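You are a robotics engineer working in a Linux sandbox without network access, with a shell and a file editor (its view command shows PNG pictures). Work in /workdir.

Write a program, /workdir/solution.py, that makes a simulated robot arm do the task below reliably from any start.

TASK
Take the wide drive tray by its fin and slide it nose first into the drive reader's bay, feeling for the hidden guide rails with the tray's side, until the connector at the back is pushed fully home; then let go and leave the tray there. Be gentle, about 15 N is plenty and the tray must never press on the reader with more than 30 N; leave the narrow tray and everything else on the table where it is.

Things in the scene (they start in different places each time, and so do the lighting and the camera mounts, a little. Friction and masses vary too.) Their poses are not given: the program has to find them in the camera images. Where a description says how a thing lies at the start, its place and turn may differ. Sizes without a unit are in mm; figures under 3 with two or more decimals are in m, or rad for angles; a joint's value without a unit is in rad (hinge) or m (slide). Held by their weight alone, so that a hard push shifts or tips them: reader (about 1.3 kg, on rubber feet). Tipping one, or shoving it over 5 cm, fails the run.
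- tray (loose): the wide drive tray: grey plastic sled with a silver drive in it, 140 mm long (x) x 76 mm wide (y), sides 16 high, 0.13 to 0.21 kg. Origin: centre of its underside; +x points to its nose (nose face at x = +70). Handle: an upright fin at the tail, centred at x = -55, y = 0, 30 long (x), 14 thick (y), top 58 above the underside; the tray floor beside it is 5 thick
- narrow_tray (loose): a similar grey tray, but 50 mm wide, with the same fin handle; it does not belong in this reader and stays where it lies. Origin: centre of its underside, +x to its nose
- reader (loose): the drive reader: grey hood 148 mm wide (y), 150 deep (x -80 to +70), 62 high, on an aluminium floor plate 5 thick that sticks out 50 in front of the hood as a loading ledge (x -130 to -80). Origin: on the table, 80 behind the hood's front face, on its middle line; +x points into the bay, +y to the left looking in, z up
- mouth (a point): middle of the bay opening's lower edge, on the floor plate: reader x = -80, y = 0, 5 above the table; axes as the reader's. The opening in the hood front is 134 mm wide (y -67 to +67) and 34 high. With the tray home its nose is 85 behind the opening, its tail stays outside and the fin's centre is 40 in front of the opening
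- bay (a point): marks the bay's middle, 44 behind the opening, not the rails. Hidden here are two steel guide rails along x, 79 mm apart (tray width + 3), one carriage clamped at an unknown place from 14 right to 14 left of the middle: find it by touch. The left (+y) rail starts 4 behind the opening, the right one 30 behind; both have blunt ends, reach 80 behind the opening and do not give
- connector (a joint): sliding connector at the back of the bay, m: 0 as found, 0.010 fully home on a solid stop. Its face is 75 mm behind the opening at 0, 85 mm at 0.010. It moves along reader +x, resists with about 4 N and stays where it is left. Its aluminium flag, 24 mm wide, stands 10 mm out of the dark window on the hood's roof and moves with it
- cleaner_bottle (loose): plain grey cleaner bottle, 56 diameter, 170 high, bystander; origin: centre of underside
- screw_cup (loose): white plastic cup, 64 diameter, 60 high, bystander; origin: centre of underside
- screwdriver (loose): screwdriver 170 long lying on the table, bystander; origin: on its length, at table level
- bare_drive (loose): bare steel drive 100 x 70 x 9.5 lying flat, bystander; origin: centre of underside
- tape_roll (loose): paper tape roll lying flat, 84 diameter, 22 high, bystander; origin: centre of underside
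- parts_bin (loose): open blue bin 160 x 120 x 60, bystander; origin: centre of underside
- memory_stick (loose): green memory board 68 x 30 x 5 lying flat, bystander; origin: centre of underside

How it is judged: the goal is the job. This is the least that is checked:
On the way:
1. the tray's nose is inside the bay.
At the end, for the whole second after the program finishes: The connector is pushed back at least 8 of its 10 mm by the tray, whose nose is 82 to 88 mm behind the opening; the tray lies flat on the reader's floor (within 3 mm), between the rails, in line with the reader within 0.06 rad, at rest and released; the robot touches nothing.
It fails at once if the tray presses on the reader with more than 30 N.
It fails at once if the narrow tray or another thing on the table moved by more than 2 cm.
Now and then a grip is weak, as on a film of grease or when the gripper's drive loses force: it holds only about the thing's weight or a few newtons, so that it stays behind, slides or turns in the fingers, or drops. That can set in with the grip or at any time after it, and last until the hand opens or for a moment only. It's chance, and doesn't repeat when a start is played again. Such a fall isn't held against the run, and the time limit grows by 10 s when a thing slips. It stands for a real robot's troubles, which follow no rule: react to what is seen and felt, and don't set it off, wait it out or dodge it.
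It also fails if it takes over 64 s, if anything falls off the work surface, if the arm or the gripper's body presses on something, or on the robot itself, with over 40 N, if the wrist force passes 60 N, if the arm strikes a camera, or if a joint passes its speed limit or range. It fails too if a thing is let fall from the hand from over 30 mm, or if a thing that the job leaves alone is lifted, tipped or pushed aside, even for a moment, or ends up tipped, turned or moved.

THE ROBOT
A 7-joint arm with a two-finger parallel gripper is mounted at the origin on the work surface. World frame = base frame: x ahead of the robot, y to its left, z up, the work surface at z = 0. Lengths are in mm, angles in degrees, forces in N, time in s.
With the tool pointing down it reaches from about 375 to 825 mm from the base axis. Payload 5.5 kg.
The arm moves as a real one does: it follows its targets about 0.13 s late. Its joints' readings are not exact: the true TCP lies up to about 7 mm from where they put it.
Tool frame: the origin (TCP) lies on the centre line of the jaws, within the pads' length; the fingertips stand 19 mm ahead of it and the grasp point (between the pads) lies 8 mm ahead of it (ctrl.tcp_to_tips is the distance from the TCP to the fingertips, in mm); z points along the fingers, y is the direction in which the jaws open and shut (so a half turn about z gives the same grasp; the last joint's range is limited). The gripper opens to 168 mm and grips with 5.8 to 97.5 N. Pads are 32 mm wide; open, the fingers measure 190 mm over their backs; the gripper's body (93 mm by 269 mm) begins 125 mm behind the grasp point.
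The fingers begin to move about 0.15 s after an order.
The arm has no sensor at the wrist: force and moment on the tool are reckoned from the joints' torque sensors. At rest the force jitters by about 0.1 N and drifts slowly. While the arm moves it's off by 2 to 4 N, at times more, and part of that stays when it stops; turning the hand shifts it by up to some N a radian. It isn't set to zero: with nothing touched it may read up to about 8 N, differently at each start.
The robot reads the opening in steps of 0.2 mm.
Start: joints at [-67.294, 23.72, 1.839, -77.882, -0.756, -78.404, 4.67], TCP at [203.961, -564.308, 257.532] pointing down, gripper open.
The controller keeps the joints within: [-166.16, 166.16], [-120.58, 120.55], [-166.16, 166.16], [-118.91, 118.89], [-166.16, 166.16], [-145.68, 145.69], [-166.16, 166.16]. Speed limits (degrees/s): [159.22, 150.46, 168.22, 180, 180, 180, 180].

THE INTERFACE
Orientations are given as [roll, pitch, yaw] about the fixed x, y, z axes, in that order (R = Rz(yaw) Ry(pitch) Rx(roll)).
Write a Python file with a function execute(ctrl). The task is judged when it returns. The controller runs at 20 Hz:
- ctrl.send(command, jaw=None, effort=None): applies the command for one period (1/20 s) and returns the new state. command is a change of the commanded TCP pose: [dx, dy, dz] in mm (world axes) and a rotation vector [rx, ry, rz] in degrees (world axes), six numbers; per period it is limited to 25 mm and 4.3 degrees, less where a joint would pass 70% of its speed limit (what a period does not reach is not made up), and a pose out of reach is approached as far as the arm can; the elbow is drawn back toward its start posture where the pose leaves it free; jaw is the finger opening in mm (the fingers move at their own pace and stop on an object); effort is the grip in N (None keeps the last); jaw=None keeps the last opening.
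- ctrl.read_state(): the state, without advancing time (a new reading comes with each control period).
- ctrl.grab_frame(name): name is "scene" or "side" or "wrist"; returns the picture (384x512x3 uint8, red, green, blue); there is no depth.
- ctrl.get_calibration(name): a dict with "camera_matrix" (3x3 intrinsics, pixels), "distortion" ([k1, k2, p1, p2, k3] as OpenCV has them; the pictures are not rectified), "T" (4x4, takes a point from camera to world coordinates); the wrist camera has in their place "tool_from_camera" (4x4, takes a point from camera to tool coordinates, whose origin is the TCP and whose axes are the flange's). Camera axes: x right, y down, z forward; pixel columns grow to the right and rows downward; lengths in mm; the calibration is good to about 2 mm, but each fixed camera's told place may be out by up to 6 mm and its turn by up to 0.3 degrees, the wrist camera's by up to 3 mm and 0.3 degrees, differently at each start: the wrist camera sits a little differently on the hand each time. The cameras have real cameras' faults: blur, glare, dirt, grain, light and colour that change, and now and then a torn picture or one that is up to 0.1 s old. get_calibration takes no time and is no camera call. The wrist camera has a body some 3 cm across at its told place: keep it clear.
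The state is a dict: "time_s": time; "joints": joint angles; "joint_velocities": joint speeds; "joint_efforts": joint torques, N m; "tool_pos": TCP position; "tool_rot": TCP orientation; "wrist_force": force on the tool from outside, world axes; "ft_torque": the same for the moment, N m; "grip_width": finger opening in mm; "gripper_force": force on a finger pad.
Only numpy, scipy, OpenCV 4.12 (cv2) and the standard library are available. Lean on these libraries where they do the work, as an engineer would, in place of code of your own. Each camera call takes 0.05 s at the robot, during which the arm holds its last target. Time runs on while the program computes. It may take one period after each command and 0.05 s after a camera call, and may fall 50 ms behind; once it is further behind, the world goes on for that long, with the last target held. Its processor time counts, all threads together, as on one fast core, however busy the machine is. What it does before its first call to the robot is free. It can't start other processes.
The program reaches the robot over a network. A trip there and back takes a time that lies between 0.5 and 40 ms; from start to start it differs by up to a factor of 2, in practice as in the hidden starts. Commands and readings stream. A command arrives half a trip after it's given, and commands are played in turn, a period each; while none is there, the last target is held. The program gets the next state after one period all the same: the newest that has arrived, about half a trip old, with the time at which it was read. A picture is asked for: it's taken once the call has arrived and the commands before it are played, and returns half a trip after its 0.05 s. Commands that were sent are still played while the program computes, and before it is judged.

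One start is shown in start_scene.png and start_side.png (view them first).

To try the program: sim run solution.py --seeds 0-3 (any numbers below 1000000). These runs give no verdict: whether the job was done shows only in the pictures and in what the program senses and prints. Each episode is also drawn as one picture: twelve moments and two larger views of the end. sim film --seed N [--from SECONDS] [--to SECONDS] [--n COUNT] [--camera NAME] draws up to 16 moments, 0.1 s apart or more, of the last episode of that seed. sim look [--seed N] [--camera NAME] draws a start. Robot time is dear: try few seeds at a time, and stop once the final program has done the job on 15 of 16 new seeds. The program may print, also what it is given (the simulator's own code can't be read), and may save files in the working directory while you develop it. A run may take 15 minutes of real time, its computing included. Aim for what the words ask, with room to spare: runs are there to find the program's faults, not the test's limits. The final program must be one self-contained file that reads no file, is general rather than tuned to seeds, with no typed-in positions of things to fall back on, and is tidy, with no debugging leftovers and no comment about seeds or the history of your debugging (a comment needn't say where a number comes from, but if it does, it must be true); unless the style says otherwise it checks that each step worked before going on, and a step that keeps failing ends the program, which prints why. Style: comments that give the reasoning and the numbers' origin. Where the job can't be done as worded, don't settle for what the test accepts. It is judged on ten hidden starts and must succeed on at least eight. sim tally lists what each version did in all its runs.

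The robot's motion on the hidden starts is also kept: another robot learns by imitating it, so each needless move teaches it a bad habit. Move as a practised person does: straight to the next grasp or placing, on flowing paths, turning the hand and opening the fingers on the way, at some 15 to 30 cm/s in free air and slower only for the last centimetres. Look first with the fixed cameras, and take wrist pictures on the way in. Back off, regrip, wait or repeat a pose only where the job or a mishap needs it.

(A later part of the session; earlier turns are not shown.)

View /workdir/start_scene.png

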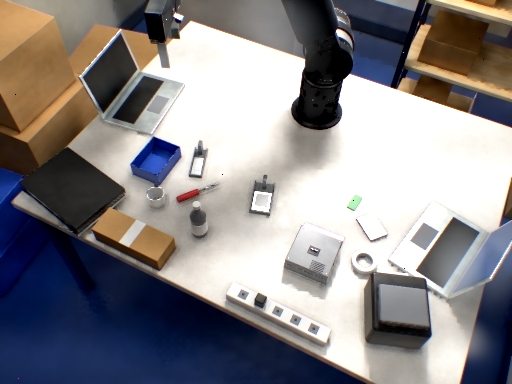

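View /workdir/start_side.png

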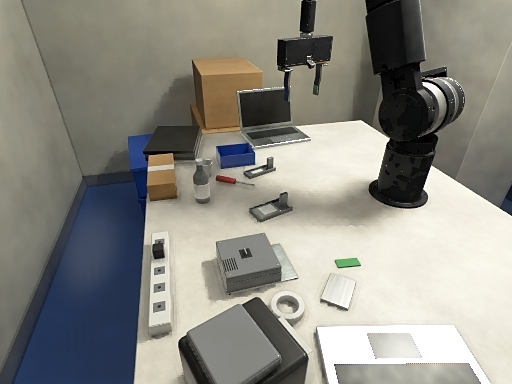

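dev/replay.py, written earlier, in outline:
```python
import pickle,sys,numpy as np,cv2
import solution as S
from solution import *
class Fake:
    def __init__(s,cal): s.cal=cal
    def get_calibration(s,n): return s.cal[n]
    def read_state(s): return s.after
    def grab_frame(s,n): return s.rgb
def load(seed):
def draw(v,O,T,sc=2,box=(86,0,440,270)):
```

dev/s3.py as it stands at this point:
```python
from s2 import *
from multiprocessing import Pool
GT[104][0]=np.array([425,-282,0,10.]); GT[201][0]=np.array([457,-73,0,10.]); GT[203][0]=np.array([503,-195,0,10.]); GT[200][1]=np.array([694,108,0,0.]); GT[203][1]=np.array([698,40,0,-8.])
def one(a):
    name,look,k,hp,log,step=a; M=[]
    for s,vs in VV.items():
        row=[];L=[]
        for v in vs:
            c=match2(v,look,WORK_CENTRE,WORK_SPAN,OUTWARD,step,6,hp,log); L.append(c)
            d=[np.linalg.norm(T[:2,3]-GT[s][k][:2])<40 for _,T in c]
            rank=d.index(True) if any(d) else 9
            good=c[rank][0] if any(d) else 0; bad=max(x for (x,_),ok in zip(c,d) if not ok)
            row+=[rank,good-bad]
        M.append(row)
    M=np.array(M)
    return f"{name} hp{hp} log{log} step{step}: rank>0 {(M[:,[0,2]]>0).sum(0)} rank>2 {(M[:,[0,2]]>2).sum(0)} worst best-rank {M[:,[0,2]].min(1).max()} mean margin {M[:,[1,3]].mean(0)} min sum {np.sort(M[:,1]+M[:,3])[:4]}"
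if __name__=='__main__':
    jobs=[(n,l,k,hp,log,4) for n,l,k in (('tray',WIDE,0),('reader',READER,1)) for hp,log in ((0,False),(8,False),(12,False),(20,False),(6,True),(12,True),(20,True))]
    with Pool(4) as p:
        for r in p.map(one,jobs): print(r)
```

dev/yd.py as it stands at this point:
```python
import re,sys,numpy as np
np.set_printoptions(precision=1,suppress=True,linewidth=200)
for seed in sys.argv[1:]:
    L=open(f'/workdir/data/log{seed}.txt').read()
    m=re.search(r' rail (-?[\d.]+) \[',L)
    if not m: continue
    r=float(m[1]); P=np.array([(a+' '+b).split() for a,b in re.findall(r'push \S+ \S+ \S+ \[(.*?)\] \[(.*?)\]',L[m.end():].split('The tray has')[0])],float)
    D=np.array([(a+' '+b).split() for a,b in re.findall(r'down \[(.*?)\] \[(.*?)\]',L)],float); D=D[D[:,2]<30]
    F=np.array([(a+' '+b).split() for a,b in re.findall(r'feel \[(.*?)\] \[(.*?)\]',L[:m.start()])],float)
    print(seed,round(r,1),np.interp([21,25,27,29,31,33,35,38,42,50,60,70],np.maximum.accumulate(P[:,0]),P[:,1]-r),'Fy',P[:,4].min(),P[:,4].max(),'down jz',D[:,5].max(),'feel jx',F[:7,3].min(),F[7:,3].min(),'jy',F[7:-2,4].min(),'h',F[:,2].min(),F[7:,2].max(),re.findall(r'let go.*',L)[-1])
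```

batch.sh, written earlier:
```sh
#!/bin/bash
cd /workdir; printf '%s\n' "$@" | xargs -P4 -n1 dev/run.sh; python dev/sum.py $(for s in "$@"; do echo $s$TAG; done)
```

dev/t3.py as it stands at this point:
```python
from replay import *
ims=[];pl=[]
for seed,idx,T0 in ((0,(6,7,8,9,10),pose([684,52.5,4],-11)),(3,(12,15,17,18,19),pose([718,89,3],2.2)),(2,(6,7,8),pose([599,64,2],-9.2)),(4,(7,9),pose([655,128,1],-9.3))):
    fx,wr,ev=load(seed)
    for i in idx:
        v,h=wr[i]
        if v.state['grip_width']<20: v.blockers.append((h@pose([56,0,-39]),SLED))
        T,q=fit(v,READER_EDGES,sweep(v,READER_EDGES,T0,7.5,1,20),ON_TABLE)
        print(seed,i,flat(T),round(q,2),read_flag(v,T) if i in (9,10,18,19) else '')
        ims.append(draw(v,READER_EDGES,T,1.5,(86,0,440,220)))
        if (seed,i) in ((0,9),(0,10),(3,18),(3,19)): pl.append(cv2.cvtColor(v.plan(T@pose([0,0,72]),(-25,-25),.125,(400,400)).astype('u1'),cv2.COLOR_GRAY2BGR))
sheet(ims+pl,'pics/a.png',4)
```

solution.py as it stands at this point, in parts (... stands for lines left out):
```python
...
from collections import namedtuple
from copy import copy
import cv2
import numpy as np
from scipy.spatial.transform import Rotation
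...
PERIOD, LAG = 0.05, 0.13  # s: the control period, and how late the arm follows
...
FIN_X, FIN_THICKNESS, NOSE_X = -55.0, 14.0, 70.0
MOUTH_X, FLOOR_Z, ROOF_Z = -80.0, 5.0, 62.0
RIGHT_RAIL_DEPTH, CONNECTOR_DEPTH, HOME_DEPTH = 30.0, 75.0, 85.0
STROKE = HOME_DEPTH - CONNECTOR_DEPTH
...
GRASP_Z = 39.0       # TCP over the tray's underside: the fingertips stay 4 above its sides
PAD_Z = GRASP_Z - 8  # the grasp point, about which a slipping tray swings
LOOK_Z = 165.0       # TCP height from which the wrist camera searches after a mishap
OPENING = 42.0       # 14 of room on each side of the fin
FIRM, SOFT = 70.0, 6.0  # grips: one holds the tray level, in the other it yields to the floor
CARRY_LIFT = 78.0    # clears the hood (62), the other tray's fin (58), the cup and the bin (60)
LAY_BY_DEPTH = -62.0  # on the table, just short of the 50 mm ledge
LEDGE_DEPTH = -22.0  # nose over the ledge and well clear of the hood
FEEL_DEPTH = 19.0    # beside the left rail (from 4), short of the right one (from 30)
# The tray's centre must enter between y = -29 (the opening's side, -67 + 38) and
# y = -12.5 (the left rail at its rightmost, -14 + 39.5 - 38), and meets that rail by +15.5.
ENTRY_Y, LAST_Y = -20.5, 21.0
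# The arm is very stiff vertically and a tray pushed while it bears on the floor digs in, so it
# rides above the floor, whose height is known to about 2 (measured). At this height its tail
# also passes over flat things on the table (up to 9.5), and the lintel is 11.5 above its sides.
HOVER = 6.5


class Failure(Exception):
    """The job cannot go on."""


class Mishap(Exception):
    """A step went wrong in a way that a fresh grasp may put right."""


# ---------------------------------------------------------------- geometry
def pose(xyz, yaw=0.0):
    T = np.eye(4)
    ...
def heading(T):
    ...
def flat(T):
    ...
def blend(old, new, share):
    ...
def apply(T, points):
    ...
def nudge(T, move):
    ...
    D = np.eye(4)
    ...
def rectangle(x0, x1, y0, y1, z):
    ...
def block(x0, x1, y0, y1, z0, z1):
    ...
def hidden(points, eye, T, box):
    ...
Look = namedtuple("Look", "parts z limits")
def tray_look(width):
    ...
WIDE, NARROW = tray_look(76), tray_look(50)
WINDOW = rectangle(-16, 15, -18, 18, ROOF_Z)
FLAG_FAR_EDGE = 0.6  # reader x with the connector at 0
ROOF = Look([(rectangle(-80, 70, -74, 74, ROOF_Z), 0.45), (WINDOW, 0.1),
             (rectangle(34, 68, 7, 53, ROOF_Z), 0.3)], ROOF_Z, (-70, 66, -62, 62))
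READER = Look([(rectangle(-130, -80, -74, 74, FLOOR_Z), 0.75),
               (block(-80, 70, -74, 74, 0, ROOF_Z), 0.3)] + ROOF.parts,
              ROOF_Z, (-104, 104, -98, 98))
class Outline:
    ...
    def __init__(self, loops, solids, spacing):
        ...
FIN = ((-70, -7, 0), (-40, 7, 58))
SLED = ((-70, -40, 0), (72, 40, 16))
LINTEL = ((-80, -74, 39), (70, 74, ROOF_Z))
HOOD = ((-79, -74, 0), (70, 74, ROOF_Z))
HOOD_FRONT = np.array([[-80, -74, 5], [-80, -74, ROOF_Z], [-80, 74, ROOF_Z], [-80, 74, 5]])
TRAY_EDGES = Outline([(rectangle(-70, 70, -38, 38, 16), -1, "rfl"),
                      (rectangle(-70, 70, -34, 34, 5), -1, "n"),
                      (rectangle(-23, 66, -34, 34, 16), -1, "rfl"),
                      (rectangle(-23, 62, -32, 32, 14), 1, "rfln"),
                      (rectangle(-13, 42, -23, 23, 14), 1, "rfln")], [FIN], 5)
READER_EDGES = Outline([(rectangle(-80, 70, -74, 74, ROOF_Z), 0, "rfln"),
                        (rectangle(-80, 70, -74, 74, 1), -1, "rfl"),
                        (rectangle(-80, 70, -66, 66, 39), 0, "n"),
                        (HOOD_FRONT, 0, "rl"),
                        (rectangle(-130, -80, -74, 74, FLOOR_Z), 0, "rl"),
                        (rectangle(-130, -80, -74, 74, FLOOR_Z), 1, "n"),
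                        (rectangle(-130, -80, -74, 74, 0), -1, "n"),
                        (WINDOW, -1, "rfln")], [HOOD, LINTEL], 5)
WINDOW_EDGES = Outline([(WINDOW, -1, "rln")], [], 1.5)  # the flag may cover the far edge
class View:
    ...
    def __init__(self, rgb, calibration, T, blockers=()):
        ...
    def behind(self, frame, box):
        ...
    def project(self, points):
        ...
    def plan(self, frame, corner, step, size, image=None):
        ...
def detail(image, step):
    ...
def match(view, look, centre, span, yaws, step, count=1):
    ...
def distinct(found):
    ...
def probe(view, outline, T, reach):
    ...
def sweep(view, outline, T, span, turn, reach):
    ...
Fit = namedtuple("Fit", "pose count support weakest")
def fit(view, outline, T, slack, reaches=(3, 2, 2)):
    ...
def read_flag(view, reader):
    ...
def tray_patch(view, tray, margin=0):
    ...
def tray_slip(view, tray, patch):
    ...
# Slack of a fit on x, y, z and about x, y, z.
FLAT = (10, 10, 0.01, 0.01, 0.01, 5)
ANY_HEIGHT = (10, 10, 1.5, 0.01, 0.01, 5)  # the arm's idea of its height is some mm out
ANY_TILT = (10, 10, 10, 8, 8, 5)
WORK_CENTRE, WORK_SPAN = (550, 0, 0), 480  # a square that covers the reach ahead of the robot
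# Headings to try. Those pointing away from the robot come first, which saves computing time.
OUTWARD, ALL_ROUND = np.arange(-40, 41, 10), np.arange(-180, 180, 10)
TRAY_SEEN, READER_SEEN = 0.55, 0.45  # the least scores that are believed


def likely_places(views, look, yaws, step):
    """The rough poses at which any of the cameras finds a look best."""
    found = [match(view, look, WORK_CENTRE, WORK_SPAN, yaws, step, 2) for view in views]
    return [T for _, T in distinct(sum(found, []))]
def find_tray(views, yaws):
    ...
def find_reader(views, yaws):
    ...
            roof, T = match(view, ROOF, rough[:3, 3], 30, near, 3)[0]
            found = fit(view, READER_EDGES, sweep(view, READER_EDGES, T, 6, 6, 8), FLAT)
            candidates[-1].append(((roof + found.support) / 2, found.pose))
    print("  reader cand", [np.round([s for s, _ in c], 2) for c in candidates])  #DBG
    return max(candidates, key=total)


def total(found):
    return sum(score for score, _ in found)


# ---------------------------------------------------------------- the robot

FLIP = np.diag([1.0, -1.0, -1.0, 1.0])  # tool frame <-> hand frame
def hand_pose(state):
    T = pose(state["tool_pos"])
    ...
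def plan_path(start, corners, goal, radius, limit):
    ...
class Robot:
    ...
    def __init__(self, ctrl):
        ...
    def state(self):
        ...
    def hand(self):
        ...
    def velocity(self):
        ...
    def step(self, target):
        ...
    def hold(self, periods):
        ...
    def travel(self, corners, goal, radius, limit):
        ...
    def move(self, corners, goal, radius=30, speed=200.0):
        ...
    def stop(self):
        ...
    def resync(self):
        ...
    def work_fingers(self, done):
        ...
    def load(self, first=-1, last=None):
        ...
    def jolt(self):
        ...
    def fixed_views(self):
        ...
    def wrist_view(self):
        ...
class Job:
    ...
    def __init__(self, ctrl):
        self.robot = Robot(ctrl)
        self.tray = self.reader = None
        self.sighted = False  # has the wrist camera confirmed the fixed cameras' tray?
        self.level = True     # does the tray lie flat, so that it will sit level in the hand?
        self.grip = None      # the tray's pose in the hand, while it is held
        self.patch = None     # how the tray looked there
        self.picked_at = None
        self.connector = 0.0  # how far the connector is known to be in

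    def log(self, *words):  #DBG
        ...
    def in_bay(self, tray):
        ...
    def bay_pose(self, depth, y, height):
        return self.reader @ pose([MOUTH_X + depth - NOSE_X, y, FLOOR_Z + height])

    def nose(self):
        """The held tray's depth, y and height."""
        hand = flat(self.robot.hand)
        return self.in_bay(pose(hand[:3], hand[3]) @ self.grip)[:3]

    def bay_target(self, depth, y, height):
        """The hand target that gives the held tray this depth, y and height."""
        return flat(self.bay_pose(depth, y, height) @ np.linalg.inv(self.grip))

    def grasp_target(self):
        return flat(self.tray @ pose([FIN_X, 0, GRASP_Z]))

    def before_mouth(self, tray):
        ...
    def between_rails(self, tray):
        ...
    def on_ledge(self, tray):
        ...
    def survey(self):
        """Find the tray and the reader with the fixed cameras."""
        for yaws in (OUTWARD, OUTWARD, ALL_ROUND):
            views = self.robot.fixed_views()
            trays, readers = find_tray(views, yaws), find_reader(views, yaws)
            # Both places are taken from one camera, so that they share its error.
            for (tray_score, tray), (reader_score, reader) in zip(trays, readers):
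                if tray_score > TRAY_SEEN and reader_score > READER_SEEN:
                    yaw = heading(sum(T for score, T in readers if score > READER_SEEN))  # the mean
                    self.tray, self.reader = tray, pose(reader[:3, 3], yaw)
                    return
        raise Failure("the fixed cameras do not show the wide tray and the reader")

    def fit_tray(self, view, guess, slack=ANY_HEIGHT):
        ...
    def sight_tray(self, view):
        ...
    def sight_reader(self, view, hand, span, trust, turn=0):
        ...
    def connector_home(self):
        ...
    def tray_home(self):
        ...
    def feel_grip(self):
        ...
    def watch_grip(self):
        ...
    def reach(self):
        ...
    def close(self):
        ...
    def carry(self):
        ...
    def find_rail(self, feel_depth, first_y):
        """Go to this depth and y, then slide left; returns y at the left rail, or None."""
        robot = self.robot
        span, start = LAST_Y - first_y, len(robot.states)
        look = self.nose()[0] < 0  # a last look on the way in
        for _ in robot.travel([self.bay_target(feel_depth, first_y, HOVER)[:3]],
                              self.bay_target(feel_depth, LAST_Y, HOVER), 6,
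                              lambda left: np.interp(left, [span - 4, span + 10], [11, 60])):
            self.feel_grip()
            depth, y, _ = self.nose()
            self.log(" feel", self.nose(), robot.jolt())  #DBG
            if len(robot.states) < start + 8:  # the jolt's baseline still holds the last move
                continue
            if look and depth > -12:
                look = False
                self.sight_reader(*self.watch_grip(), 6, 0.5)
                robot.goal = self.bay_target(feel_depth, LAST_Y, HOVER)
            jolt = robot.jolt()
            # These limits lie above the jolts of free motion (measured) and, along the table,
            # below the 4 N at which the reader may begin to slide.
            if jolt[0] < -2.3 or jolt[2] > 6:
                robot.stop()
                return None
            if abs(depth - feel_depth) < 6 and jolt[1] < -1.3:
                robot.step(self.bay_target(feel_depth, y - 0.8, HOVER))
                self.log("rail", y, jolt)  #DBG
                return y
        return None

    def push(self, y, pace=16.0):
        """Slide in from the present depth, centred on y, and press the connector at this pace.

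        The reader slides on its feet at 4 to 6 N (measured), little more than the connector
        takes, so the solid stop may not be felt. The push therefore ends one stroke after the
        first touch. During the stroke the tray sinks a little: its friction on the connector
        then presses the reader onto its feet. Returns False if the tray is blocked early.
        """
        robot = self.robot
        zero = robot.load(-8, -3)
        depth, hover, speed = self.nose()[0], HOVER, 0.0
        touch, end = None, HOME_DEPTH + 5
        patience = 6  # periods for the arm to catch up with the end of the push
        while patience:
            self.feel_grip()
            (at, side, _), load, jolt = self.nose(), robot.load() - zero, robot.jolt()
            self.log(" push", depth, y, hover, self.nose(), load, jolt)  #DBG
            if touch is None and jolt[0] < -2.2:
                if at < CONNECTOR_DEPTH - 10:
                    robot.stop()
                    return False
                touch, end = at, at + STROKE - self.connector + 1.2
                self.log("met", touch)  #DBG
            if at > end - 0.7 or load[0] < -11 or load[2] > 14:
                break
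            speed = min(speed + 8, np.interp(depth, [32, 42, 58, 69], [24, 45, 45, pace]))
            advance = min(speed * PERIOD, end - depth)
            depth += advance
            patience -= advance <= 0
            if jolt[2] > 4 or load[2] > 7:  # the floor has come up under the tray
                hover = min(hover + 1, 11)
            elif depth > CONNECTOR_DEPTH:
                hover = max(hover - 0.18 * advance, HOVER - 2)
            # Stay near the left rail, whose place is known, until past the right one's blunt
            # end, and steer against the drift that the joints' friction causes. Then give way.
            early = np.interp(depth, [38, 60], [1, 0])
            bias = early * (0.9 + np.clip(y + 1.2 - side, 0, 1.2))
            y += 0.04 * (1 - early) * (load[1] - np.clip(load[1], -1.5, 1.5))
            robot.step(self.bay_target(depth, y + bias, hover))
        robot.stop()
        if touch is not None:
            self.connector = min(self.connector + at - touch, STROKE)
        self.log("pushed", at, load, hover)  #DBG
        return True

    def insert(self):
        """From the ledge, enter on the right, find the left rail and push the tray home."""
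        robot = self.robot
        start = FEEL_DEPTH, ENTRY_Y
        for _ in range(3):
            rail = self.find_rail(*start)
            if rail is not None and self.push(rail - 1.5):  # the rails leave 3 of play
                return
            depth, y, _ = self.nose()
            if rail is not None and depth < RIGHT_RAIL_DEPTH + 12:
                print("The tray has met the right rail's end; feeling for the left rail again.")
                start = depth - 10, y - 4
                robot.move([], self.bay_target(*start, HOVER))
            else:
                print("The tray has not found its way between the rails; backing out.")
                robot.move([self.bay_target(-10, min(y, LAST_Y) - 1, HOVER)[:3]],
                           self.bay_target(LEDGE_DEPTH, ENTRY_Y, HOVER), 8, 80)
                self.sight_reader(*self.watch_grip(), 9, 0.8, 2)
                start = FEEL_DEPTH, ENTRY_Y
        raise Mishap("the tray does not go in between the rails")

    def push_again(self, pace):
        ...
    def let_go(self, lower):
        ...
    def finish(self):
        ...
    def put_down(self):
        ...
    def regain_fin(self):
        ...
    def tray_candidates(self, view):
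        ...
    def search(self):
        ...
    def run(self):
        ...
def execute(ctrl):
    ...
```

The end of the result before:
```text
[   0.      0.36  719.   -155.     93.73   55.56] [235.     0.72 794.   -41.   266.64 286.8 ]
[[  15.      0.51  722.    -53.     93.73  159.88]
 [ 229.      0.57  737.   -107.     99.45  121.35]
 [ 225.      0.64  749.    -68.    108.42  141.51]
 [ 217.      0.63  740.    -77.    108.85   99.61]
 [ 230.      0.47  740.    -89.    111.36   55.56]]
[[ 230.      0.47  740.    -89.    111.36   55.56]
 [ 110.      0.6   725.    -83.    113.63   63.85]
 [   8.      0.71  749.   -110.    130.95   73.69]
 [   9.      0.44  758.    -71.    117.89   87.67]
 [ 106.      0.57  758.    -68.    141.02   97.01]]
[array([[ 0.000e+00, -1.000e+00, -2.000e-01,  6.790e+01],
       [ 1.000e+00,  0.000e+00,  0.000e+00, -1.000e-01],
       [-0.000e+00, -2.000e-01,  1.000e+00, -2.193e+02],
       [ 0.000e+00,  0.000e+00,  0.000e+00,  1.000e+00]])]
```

```bash
cd /workdir && cp solution.py dev/debug.py && python - <<'E'
import re
s=''.join(l for l in open('/workdir/dev/debug.py') if '#DBG' not in l)
s=re.sub(r'\n\n\n(    # ----)',r'\n\n\1',s)
open('/workdir/solution.py','w').write(s)
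import ast
t=ast.parse(s)
names={n.id for n in ast.walk(t) if isinstance(n,ast.Name) and isinstance(n.ctx,ast.Load)}|{n.attr for n in ast.walk(t) if isinstance(n,ast.Attribute)}
defs={n.name for n in ast.walk(t) if isinstance(n,(ast.FunctionDef,ast.ClassDef))}|{n.id for n in ast.walk(t) if isinstance(n,ast.Name) and isinstance(n.ctx,ast.Store)}
print('unused',defs-names, len(s.split('\n')),'lines', max(map(len,s.split('\n'))))
E
grep -nE 'DBG|seed|\.log\(|print' solution.py; sed -n '/def put_down/,$p' solution.py
```

```bash
cd /workdir && md5sum solution.py && (for r in 300-301 302-303 304-305 306-307; do sim run solution.py --seeds $r > data/final_$r.txt 2>&1 & done; wait); cat data/final_30[0-6]*.txt
```

```text
unused {'_', '__init__', 'execute'} 1035 lines 100
210:    image = cv2.log(image)
849:                print("The tray has met the right rail's end; feeling for the left rail again.")
853:                print("The tray has not found its way between the rails; backing out.")
892:            print("The connector is not home; pushing briskly, so that inertia holds the reader.")
1019:                print("Gripping afresh: %s." % mishap)
1032:        print("The tray is home and released.")
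1034:        print("Stopped: %s." % failure)
    def put_down(self):
        """Lay a tray that is still in the fingers flat on the nearest sure place, and let go."""
        robot = self.robot
        robot.hold(2)
        held = robot.hand @ self.grip
        if robot.state["grip_width"] < FIN_THICKNESS - 3:
            return self.let_go(0)
        if self.between_rails(held):
            return self.let_go(self.nose()[2])
        view, hand = robot.wrist_view()
        score, swing, _ = tray_slip(view, hand @ self.grip, self.patch)
        firm = score > 0.55 and swing < 25
        droop = (NOSE_X - FIN_X) * np.sin(np.radians(max(swing, 0))) if firm else 40
        here = robot.target
        lay_by = self.bay_target(LAY_BY_DEPTH, ENTRY_Y, -FLOOR_Z)
        if self.level and np.hypot(*(here - self.picked_at)[:2]) < 30:
            place, top = self.picked_at, here[2]
        elif self.before_mouth(held):
            place, top = lay_by, here[2] + 5 * (self.nose()[2] < 20)
            robot.move([], [*here[:2], top, here[3]])  # off the floor before moving along it
        elif firm:  # askew, but it can be carried on
            place, top = lay_by, max(self.picked_at[2], lay_by[2]) + CARRY_LIFT + droop
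        else:  # it hangs loose: dragging it on would sweep the table
            place, top = np.array([*here[:2], lay_by[2], here[3]]), here[2]
        for _ in robot.travel([[*here[:2], top], [*place[:2], top]], place + [0, 0, 3, 0], 15,
                              lambda left: np.minimum(220, 25 + 3 * left)):
            offset = robot.hand[:3, 3] - place[:3]
            if np.hypot(*offset[:2]) < 8 and offset[2] < droop + 25:
                robot.effort = SOFT  # so that the tray turns flat as its nose lands
            landed = robot.jolt()[2] > 8 and robot.velocity[2] < -5
            if landed or robot.state["grip_width"] < FIN_THICKNESS - 3:
                robot.stop()
                return self.let_go(0)
        self.let_go(4)

    def regain_fin(self):
        """If the tray just let go of lies flat with its fin at the fingers, line up on it."""
        view, hand = self.robot.wrist_view()
        x, y, _, yaw = flat(self.tray)
        found = self.fit_tray(view, pose([x, y, self.reader[2, 3]], yaw))
        offset = np.abs(flat(np.linalg.inv(hand) @ found.pose @ pose([FIN_X, 0, GRASP_Z])))
        if (found.weakest < 0.4 or found.count < 150 or np.any(offset > [12, 8, 35, 6])
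                or self.on_ledge(found.pose)):
            return False
        self.tray, self.level = found.pose, True
        if np.any(offset > [6, 4, 4, 3]):
            self.robot.move([], self.grasp_target(), speed=60)
        return True

    def tray_candidates(self, view):
        """Fits of the tray wherever it may lie in a wrist picture."""
        fits, table = [], self.reader[2, 3]
        for height in (0, 15, 30):  # it may have fallen onto something
            centre = [*self.tray[:2, 3], table + height]
            for _, rough in match(view, WIDE, centre, 180, ALL_ROUND, 5, 4):
                near = heading(rough) + np.arange(-6, 7, 3)
                guess = match(view, WIDE, rough[:3, 3], 12, near, 2.5)[0][1]
                found = self.fit_tray(view, guess, ANY_TILT)
                found = fit(view, TRAY_EDGES, found.pose, ANY_TILT)
                x, y, z, yaw = flat(found.pose)
                if z < table + 7 and found.pose[2, 2] > np.cos(np.radians(5)):
                    found = self.fit_tray(view, pose([x, y, table], yaw))
                if found.count > 150:
                    fits.append(found)
        if self.before_mouth(self.tray):  # half hidden in the bay it matches no template
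            y = self.in_bay(self.tray)[1]
            fits += [self.fit_tray(view, self.bay_pose(depth, y, 0))
                     for depth in range(2, 90, 8)]
        return [found for found in fits if found.weakest > 0.3 and found.count > 50]

    def search(self):
        """Rise, and find the tray wherever it has come to lie."""
        robot = self.robot
        here = robot.target
        # Deep in the bay, more of the tray shows from a little further back.
        back = flat(robot.hand @ pose([-30 * self.between_rails(self.tray), 0, 0]))
        top = max(here[2], LOOK_Z)
        for _ in robot.travel([[*here[:2], top]], [*back[:2], top, here[3]], 30, lambda left: 250):
            if robot.hand[2, 3] > 85:
                robot.jaw = 120  # out of the picture
        robot.hold(6)
        robot.resync()
        if self.between_rails(self.tray):
            self.connector_home()
        for _ in range(2):
            view, _ = robot.wrist_view()
            fits = self.tray_candidates(view)
            if fits:
                break
        else:
            for score, tray in find_tray(robot.fixed_views(), ALL_ROUND):
                if score > TRAY_SEEN:
                    self.tray, self.sighted, self.level = tray, False, True
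                    return
            raise Failure("the wide tray is not to be seen lying upright")
        self.tray = max(fits, key=lambda found: found.support + found.weakest).pose
        self.sighted = True
        self.level = self.tray[2, 2] > np.cos(np.radians(0.5)) and not self.on_ledge(self.tray)

    def run(self):
        self.survey()
        at_fin = False
        for _ in range(6):
            try:
                if not at_fin:
                    self.reach()
                self.close()
                if self.between_rails(self.tray):
                    self.push_again(16.0)
                elif self.level:
                    self.carry()
                    self.insert()
                else:
                    raise Mishap("the tray was lying askew")
                return self.finish()
            except Mishap as mishap:
                print("Gripping afresh: %s." % mishap)
                at_fin = False
                if self.grip is not None:
                    self.put_down()
                    at_fin = self.regain_fin()
                if not at_fin:
                    self.search()
        raise Failure("six grasps have not brought the tray home")


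def execute(ctrl):
    try:
        Job(ctrl).run()
        print("The tray is home and released.")
    except Failure as failure:
        print("Stopped: %s." % failure)
```

```text
6a65b6b6fe5eba4f19628cecf6e89149  solution.py
seed 300: ran (16.46 s, 0.16 s of it while the program computed)
  peaks (forces smoothed over 0.04 s; joint_speed as a share of its limit): {'wrist_N': 9.06, 'joint_speed': 0.52}
  printed:
    The tray is home and released.
seed 301: ran (23.36 s, 0.14 s of it while the program computed)
  peaks (forces smoothed over 0.04 s; joint_speed as a share of its limit): {'wrist_N': 30.81, 'joint_speed': 0.17}
  printed:
    Gripping afresh: the grip has gone weak.
    Gripping afresh: the grip has gone weak.
    Gripping afresh: the tray has met something on the way down.
    The tray is home and released.
seed 300 drawn, picture: /workdir/pics/film_123_300.png
seed 301 drawn, picture: /workdir/pics/film_123_301.png
2 run
seed 302: ran (14.97 s, 0.14 s of it while the program computed)
  peaks (forces smoothed over 0.04 s; joint_speed as a share of its limit): {'wrist_N': 10.66, 'joint_speed': 0.27}
  printed:
    The tray is home and released.
seed 303: ran (16.49 s, 0.12 s of it while the program computed)
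  peaks (forces smoothed over 0.04 s; joint_speed as a share of its limit): {'wrist_N': 9.83, 'joint_speed': 0.31}
  printed:
    The tray is home and released.
seed 302 drawn, picture: /workdir/pics/film_121_302.png
seed 303 drawn, picture: /workdir/pics/film_121_303.png
2 run
seed 304: ran (14.51 s, 0.14 s of it while the program computed)
  peaks (forces smoothed over 0.04 s; joint_speed as a share of its limit): {'wrist_N': 9.61, 'joint_speed': 0.2}
  printed:
    The tray is home and released.
seed 305: ran (14.86 s, 0.15 s of it while the program computed)
  peaks (forces smoothed over 0.04 s; joint_speed as a share of its limit): {'wrist_N': 5.67, 'joint_speed': 0.31}
  printed:
    The tray is home and released.
seed 304 drawn, picture: /workdir/pics/film_118_304.png
seed 305 drawn, picture: /workdir/pics/film_118_305.png
2 run
seed 306: stopped at 6.77 s: the force at the wrist passed 60 N (6.77 s, 0.13 s of it while the program computed)
  peaks (forces smoothed over 0.04 s; joint_speed as a share of its limit): {'wrist_N': 60.96, 'joint_speed': 0.21}
seed 307: ran (23.92 s, 0.2 s of it while the program computed)
  peaks (forces smoothed over 0.04 s; joint_speed as a share of its limit): {'wrist_N': 12.08, 'joint_speed': 0.39}
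  printed:
    Gripping afresh: the grip has gone weak.
    Gripping afresh: the grip has gone weak.
    The tray is home and released.
seed 306 drawn, picture: /workdir/pics/film_119_306.png
seed 307 drawn, picture: /workdir/pics/film_119_307.png
2 run
```

View /workdir/pics/film_119_306.png

View /workdir/pics/film_123_301.png

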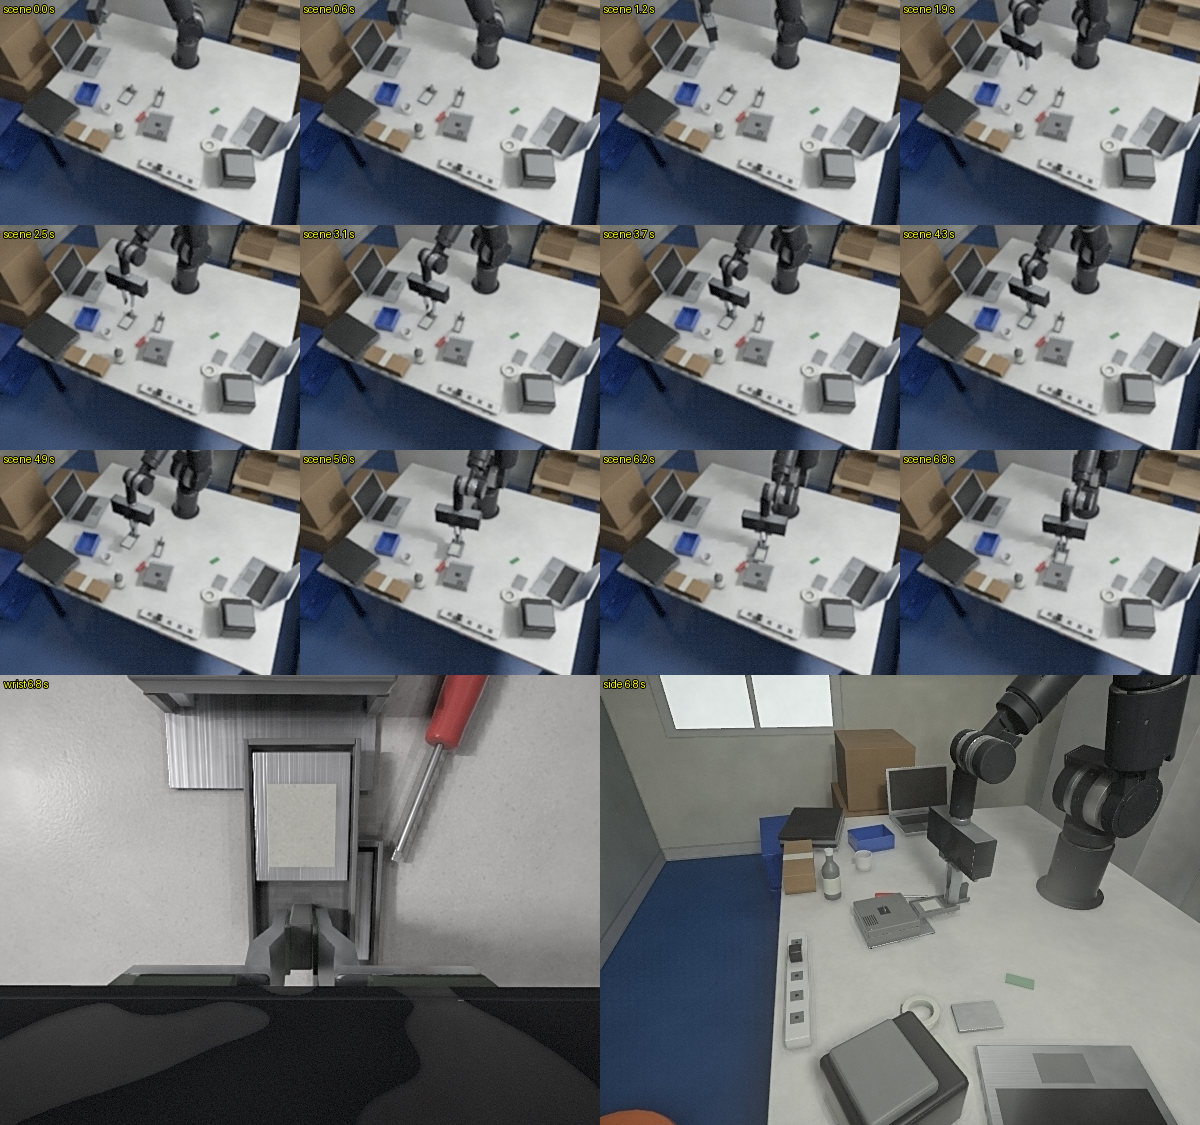

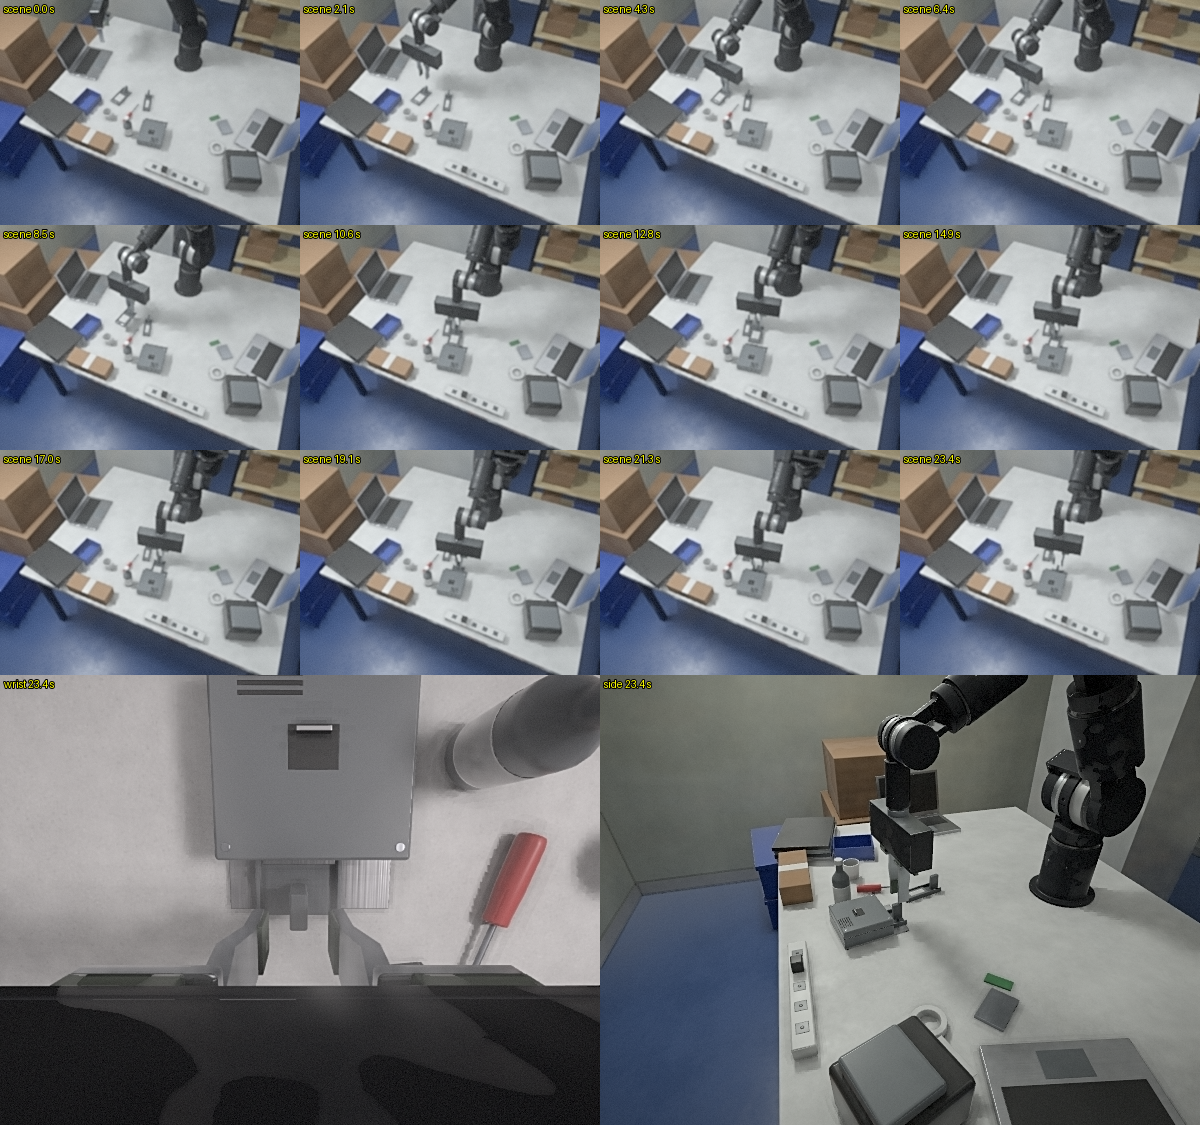

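```bash
cd /workdir && cat > dev/peek.py <<'E'

def execute(ctrl):
    import pickle
    job=Job(ctrl); job.survey(); r=job.robot; r.jaw=120; out=[]
    g=flat(job.reader@pose([-190,0,110]))
    r.move([[*g[:2],220]],g,60); r.hold(6); out.append(r.wrist_view())
    ax=job.reader[:3,1]
    for i in range(25): r.states.append(ctrl.send([*(job.reader[:3,0]*.8+[0,0,-1.2]),*(-2.0*ax)],120))
    r.hold(10); out.append(r.wrist_view())
    pickle.dump(([(v.gray,v.P,v.eye) for v,h in out],job.reader),open('/workdir/data/peek.pkl','wb'))
E
cat solution.py dev/peek.py > dev/w_peek.py; sim run dev/w_peek.py --seeds 7-7; cat > dev/pk.py <<'E'
from replay import *
L,R=pickle.load(open('data/peek.pkl','rb'))
v=View.__new__(View); v.gray,v.P,v.eye=L[1]; v.blockers=[]
f=fit(v,READER_EDGES,sweep(v,READER_EDGES,R,9,1,20),ANY_HEIGHT); print(flat(f.pose),f.support,apply(np.linalg.inv(f.pose),v.eye))
ims=[cv2.cvtColor(v.gray.astype('u1'),cv2.COLOR_GRAY2BGR)]
for x in (-80,-76,-50):
    F=np.array([[0,0,1,x],[-1,0,0,0],[0,-1,0,0],[0,0,0,1.]])
    im=cv2.cvtColor((255*(v.plan(f.pose@F,(-80,-50),.2,(800,280))/255)**.6).astype('u1'),cv2.COLOR_GRAY2BGR)
    for z in range(5,45,5): cv2.line(im,(0,(50-z)*5),(25,(50-z)*5),(0,0,255)); cv2.line(im,(390,(50-z)*5),(410,(50-z)*5),(0,0,255)); cv2.putText(im,str(z-5),(28,(50-z)*5+4),0,.4,(0,0,255))
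    ims.append(im)
sheet(ims,'pics/a.png',2)
E
python dev/pk.py
```

View /workdir/pics/a.png

```text
seed 7: ran (8.13 s, 0.17 s of it while the program computed)
  peaks (forces smoothed over 0.04 s; joint_speed as a share of its limit): {'wrist_N': 3.15, 'joint_speed': 0.72}
seed 7 drawn, picture: /workdir/pics/film_124_7.png
1 run
[683.66  70.41  -0.36   1.13] 0.4945294914703882 [-236.22  -16.3   296.61]
```

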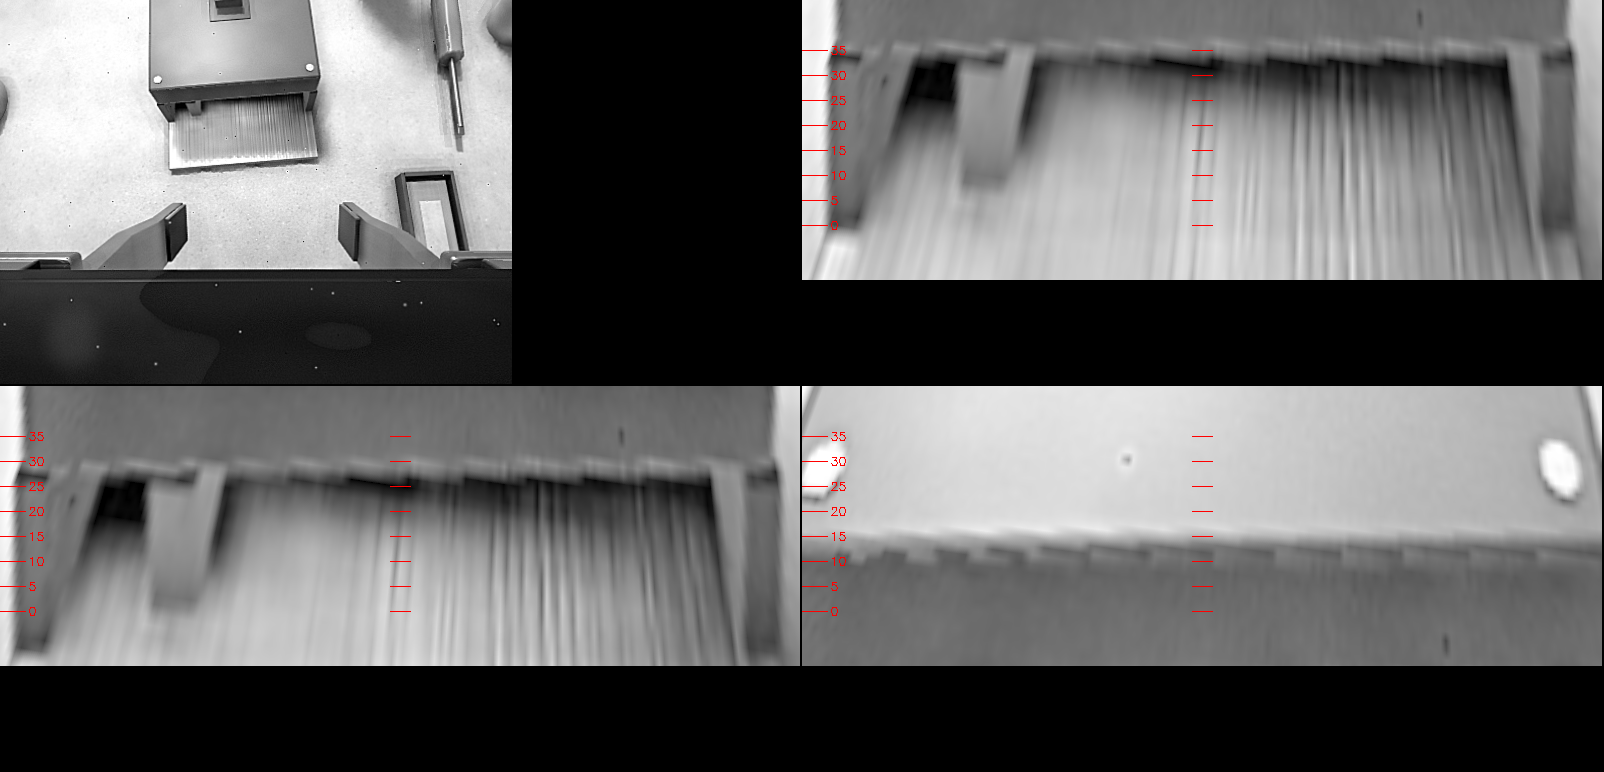

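```bash
cd /workdir && cp solution.py dev/final_v1.py && cp dev/debug.py solution.py && python - <<'E'
s=open('solution.py').read()
def rep(a,b,n=1):
    global s
    assert s.count(a)==n,(a,s.count(a))
    s=s.replace(a,b)
def between(a,b,new):
    global s
    s=s[:s.index(a)]+new+s[s.index(b):]
between("# The arm is very stiff vertically","\n\nclass Failure",'''# The arm is very stiff vertically and a tray pushed while it bears on the floor digs in, so it
# rides above the floor, whose height is known to about 2 (measured). Riding low, its tail passes
# over flat things on the table (up to 9.5). Riding high, it passes over the narrow tray's sides
# (from 11) and still under the lintel (up to 18). The push ends at the last height.
LOW_RIDE, HIGH_RIDE, END_HEIGHT = 6.5, 13.7, 4.5
''')
rep('''def total(found):''','''def free_side(view, reader, wide, yaws):
    """The least y at which the wide tray, in front of the ledge, keeps 15 from the narrow one."""
    sides = [(x, y, 0) for x in range(-70, 71, 10) for y in (-25, 25)]
    for _, rough in match(view, NARROW, apply(reader, [-240, -40, 0]), 150, yaws, 4, 2):
        near = heading(rough) + np.arange(-9, 10, 3)
        score, T = match(view, NARROW, rough[:3, 3], 12, near, 2.5)[0]
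        x, y, _ = apply(np.linalg.inv(reader) @ T, sides).T
        beside = (-295 < x) & (x < -130)  # the length of the lane, out to the lay-by's far end
        print("  narrow", round(score, 2), flat(np.linalg.inv(reader) @ T).round(), np.linalg.norm(T[:3, 3] - wide[:3, 3]).round())  #DBG
        if score > NARROW_SEEN and np.linalg.norm(T[:3, 3] - wide[:3, 3]) > 50 and beside.any():
            return y[beside].max() + 38 + 15
    return -np.inf


def total(found):''')
rep("TRAY_SEEN, READER_SEEN = 0.55, 0.45  # the","TRAY_SEEN, NARROW_SEEN, READER_SEEN = 0.55, 0.5, 0.45  # the")
between("            for (tray_score, tray), (reader_score","        raise Failure(\"the fixed cameras",'''            for view, (tray_score, tray), (reader_score, reader) in zip(views, trays, readers):
                if tray_score > TRAY_SEEN and reader_score > READER_SEEN:
                    yaw = heading(sum(T for score, T in readers if score > READER_SEEN))  # the mean
                    self.tray, self.reader = tray, pose(reader[:3, 3], yaw)
                    free_y = free_side(view, self.reader, tray, yaws)
                    self.log("free", free_y)  #DBG
                    if free_y > ENTRY_Y:
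                        print("The narrow tray lies before the reader; passing over it.")
                        self.ride, self.lay_by_y = HIGH_RIDE, free_y
                    return
''')
rep('''        self.connector = 0.0  # how far the connector is known to be in
''','''        self.connector = 0.0  # how far the connector is known to be in
        self.ride, self.lay_by_y = LOW_RIDE, ENTRY_Y
''')
rep('''    def bay_target(self, depth, y, height):
        """The hand target that gives the held tray this depth, y and height."""
''','''    def bay_target(self, depth, y, height=None):
        """The hand target that gives the held tray this depth, y and height, or its ride's."""
        height = self.ride if height is None else height
''')
rep("depth, hover, speed = self.nose()[0], HOVER, 0.0","depth, height, speed = self.nose()[0], self.ride, 0.0")
rep('''                hover = min(hover + 1, 11)
            elif depth > CONNECTOR_DEPTH:
                hover = max(hover - 0.18 * advance, HOVER - 2)
''','''                height = min(height + 1, HIGH_RIDE + 1)
            elif touch is not None:
                height = max(height - advance * (self.ride - END_HEIGHT) / STROKE, END_HEIGHT)
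''')
rep("y + bias, hover))","y + bias, height))")
rep("the floor has come up under the tray","something has come up under the tray")
s=s.replace('depth, y, hover, self.nose()','depth, y, height, self.nose()').replace('at, load, hover)','at, load, height)')
s=s.replace(", HOVER)",")")
rep("During the stroke the tray sinks a little:","During the stroke the tray sinks:")
rep("lay_by = self.bay_target(LAY_BY_DEPTH, ENTRY_Y, -FLOOR_Z)","lay_by = self.bay_target(LAY_BY_DEPTH, self.lay_by_y, -FLOOR_Z)")
rep('''            place, top = lay_by, here[2] + 5 * (self.nose()[2] < 20)
            robot.move([], [*here[:2], top, here[3]])  # off the floor before moving along it
''','''            depth, y, _ = self.nose()
            place, top = lay_by, max(here[2], self.bay_target(depth, y, HIGH_RIDE)[2])
            robot.move([], [*here[:2], top, here[3]])  # off the floor before moving along it
            here = self.bay_target(min(depth, LEDGE_DEPTH), y)  # straight out of the bay first
''')
open('solution.py','w').write(s)
E
grep -n 'HOVER\|hover' solution.py; cat > dev/s9.py <<'E'
from s3 import *
import io,contextlib
for s,vs in VV.items():
    with contextlib.redirect_stdout(io.StringIO()): T=find_tray(vs,OUTWARD); R=find_reader(vs,OUTWARD)
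    k=0 if T[0][0]>.55 else 1
    b=io.StringIO()
    with contextlib.redirect_stdout(b): f=free_side(vs[k],R[k][1],T[k][1],OUTWARD)
    print(s,round(f,1),b.getvalue().replace('\n',''))
E
python dev/s9.py; dev/batch.sh 306 301; python dev/yd.py 306 301; grep -E 'narrow|free' data/log30[16].txt
```

```text
0 -67.5   narrow 0.79 [-148. -151.    0.   20.] 191.0
1 -inf   narrow 0.47 [-195. -250.    0.  -22.] 10.0  narrow 0.35 [ -83. -148.    0.    0.] 144.0
2 -inf   narrow 0.32 [ -69. -131.    0.   16.] 70.0  narrow 0.29 [-114. -179.    0.  -19.] 101.0
3 -63.8   narrow 0.8 [-261. -148.   -0.    5.] 228.0
4 -inf   narrow 0.29 [-229.  105.   -0.  -34.] 489.0  narrow 0.32 [-218. -106.    0.  -28.] 284.0
5 -76.8   narrow 0.76 [-140. -156.    0.    8.] 167.0
6 -inf   narrow 0.27 [-157.   72.   -0.  -18.] 542.0  narrow 0.23 [-160.  -58.   -0.   -0.] 412.0
7 -92.0   narrow 0.87 [-225. -171.    0.   -1.] 233.0
8 -94.8   narrow 0.77 [-259. -186.    0.  -22.] 187.0
9 -inf   narrow 0.58 [-199. -174.    0.  -44.] 12.0  narrow 0.37 [-132. -140.    0.  -40.] 64.0
10 -inf   narrow 0.33 [-315.  148.    0.  -13.] 675.0  narrow 0.28 [-164.  -92.   -0.   21.] 428.0
11 -inf   narrow 0.27 [-276.  136.    0.  -38.] 669.0  narrow 0.26 [-197. -186.   -0.  -38.] 338.0
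12 -inf   narrow 0.32 [-230.  106.   -0.   21.] 454.0  narrow 0.27 [-303.   31.    0.   57.] 405.0
13 -83.8   narrow 0.78 [-204. -163.    0.   -1.] 272.0
14 -inf   narrow 0.56 [-254.  -73.   -0.  -25.] 12.0  narrow 0.36 [-158.  -41.   -0.  -22.] 93.0
15 -inf   narrow 0.32 [-231.   46.   -0.  -38.] 620.0  narrow 0.3 [-333.   61.   -0.  -32.] 678.0
100 -inf   narrow 0.35 [-204.  127.   -0.   15.] 436.0  narrow 0.31 [-259.  -17.    0.   -9.] 331.0
101 -inf   narrow 0.33 [-176.   44.   -0.    5.] 366.0  narrow 0.28 [-112.   94.   -0.   -5.] 415.0
102 -inf   narrow 0.31 [-253.   76.   -0.    1.] 430.0  narrow 0.33 [-350.   66.    0.  -38.] 465.0
103 -inf   narrow 0.26 [-164.  -51.   -0.   -1.] 405.0  narrow 0.26 [-93.   3.  -0.   2.] 483.0
104 -inf   narrow 0.35 [-255.  108.   -0.  -40.] 549.0  narrow 0.27 [-353.  112.    0.   -1.] 573.0
105 -inf   narrow 0.38 [-237. -195.    0.   49.] 250.0  narrow 0.29 [-281.   93.   -0.  -46.] 540.0
106 -64.9   narrow 0.83 [-196. -161.   -0.   16.] 165.0
107 -inf   narrow 0.32 [-324. -125.    0.   -8.] 408.0  narrow 0.3 [-96.  -5.  -0.   5.] 546.0
108 -102.2   narrow 0.9 [-153. -194.    0.  -12.] 261.0
109 -inf   narrow 0.34 [-259.   82.   -0.  -41.] 397.0  narrow 0.29 [-267.  143.   -0.   36.] 457.0
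110 -35.5   narrow 0.84 [-246. -127.    0.  -17.] 281.0
111 -inf   narrow 0.46 [-186.  139.    0.   23.] 380.0  narrow 0.36 [-213.   69.    0.  -53.] 308.0
200 -109.9   narrow 0.36 [-273.  131.   -0.  -42.] 608.0  narrow 0.68 [-122. -187.   -0.    6.] 288.0
201 -inf   narrow 0.49 [-231. -102.   -0.    9.] 15.0  narrow 0.44 [-338. -116.    0.    9.] 110.0
202 -inf   narrow 0.29 [-108.  -93.    0.   -6.] 284.0  narrow 0.34 [-247.  160.    0.  -49.] 543.0
203 -inf   narrow 0.3 [-32. -22.   0.  44.] 268.0  narrow 0.24 [-132.  -78.    0.   -2.] 183.0
204 -inf   narrow 0.4 [-167.   61.    0.  -36.] 592.0  narrow 0.38 [-167.  127.    0.   35.] 658.0
205 -inf   narrow 0.67 [-139. -203.    0.   -3.] 14.0  narrow 0.32 [ -77. -158.    0.    5.] 88.0
206 -inf   narrow 0.34 [-224.  124.   -0.   28.] 793.0  narrow 0.3 [-233.   -5.   -0.  -41.] 671.0
207 -inf   narrow 0.27 [-208.  144.    0.   16.] 574.0  narrow 0.28 [-302.   97.   -0.   41.] 531.0
208 -inf   narrow 0.34 [-228.    5.    0.  -25.] 377.0  narrow 0.35 [-233.   59.    0.   35.] 428.0
209 -inf   narrow 0.29 [-155.  104.    0.   25.] 380.0  narrow 0.26 [-189. -239.    0.  -31.] 131.0
210 -inf   narrow 0.31 [ -96. -193.    0.  -11.] 98.0  narrow 0.31 [-235. -144.    0.  -51.] 102.0
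211 -39.0   narrow 0.8 [-224. -139.    0.  -19.] 140.0
212 -inf   narrow 0.37 [-255.  125.   -0.  -38.] 526.0  narrow 0.29 [-197. -213.   -0.  -13.] 188.0
213 -inf   narrow 0.48 [-263. -187.    0.   13.] 13.0  narrow 0.35 [-268.   82.   -0.  -46.] 257.0
214 -inf   narrow 0.29 [-145.   95.   -0.  -14.] 338.0  narrow 0.3 [-102. -177.    0.    8.] 97.0
215 -95.2   narrow 0.86 [-212. -189.   -0.  -14.] 190.0
216 -inf   narrow 0.51 [-222. -207.    0.  -30.] 13.0  narrow 0.35 [-124.  -98.   -0.   -6.] 134.0
217 -33.4   narrow 0.77 [-234. -120.    0.    7.] 232.0
218 -inf   narrow 0.32 [-237.  142.    0.  -52.] 444.0  narrow 0.23 [-141. -100.   -0.   10.] 217.0
219 -inf   narrow 0.28 [-172.  -60.   -0.    6.] 235.0  narrow 0.25 [-256. -246.    0.  -42.] 111.0
220 -inf   narrow 0.5 [-294. -194.   -0.   -5.] 13.0  narrow 0.35 [-234. -145.    0.   21.] 88.0
221 -100.5   narrow 0.78 [-132. -197.    0.  -17.] 186.0
222 -inf   narrow 0.28 [-166. -106.    0.   29.] 225.0  narrow 0.21 [-173.  -21.    0.  -24.] 309.0
223 -inf   narrow 0.31 [-115. -208.    0.    5.] 3.0  narrow 0.26 [-109. -103.    0.   16.] 103.0
224 -inf   narrow 0.4 [-173.   68.    0.  -31.] 290.0  narrow 0.29 [-177.  129.    0.   42.] 347.0
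225 -98.3   narrow 0.88 [-147. -181.    0.   16.] 234.0
226 -60.0   narrow 0.78 [-228. -146.    0.    7.] 211.0
227 -inf   narrow 0.61 [-249.  -79.    0.  -10.] 14.0  narrow 0.37 [-174.  -43.    0.    2.] 92.0
228 -inf   narrow 0.25 [-161. -114.    0.   42.] 284.0  narrow 0.24 [-134.   87.    0.   -4.] 482.0
229 -inf   narrow 0.26 [ -87. -106.   -0.   16.] 149.0  narrow 0.28 [-160.  -90.   -0.   23.] 155.0
230 -7.6   narrow 0.75 [-236. -100.    0.   13.] 259.0
231 -inf   narrow 0.35 [-296.  164.   -0.  -18.] 443.0  narrow 0.34 [-182. -188.    0.   46.] 109.0
232 -inf   narrow 0.33 [-268.   53.   -0.  -43.] 485.0  narrow 0.34 [-174.  133.    0.   16.] 546.0
233 -inf   narrow 0.39 [-153.   73.   -0.  -44.] 345.0  narrow 0.35 [-141.  129.   -0.   21.] 399.0
234 -inf   narrow 0.32 [-132.  140.   -0.   12.] 360.0  narrow 0.29 [-69.  92.  -0.   1.] 322.0
235 -76.9   narrow 0.77 [-211. -180.    0.   23.] 154.0
== seed 306: ran (17.16 s, 0.15 s of it while the program computed) {'wrist_N': 7.57, 'joint_speed': 0.2}
     10.93 rail 15.32 [-0.54 -2.92  0.37];     13.07 met 74.42;     13.97 pushed 84.61 [-5.42  0.79  2.14] 5.92;     14.06 flag 9.9;     15.63 flag 9.9;
     FINAL nose [84.81  9.6   5.   -0.21] 0.8 reader moved [ 3.18 -6.31 -0.    1.28]
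== seed 301: ran (21.48 s, 0.12 s of it while the program computed) {'wrist_N': 10.33, 'joint_speed': 0.17}
     Gripping afresh: the grip has gone weak.
     5.39 again [2.7  0.5  1.87 0.08] 0.78 0.69 202;     Gripping afresh: the tray has slipped in the fingers.
     9.80 again [5.7  0.7  3.61 0.08] 0.78 0.65 204;     15.34 rail 12.31 [-0.31 -1.74  0.37];     17.49 met 74.52;     18.39 pushed 84.73 [-3.86  0.82  2.09] 5.92;     18.46 flag 10.15;     19.98 flag 10.15;
     FINAL nose [84.62 14.66  5.    0.38] 0.8 reader moved [ 1.95  0.54  0.   -0.64]
306 15.3 [ 0.4  0.1 -0.5 -1.4 -1.9 -1.1 -0.2 -0.1 -0.8 -1.1 -1.6 -1.6] Fy -4.54 1.63 down jz 0.76 feel jx -0.92 -0.65 jy -0.42 h 13.08 14.48 let go 0.91 [87.71 13.57  3.77]
301 12.3 [ 0.2 -0.3 -1.3 -1.3 -0.2 -0.  -0.3 -0.5 -0.8 -1.  -1.7 -1.8] Fy -3.83 1.45 down jz 1.32 feel jx -0.66 -0.78 jy -0.55 h 13.3 14.83 let go 0.32 [86.65 10.19  3.3 ]
data/log301.txt:      narrow 0.81 [-251.  -91.    0.    7.] 187.0
data/log301.txt:     0.00 free -4.14
data/log301.txt:    The narrow tray lies before the reader; passing over it.
data/log306.txt:      narrow 0.78 [-234.  -56.    0.   -2.] 214.0
data/log306.txt:     0.00 free 24.45
data/log306.txt:    The narrow tray lies before the reader; passing over it.
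```

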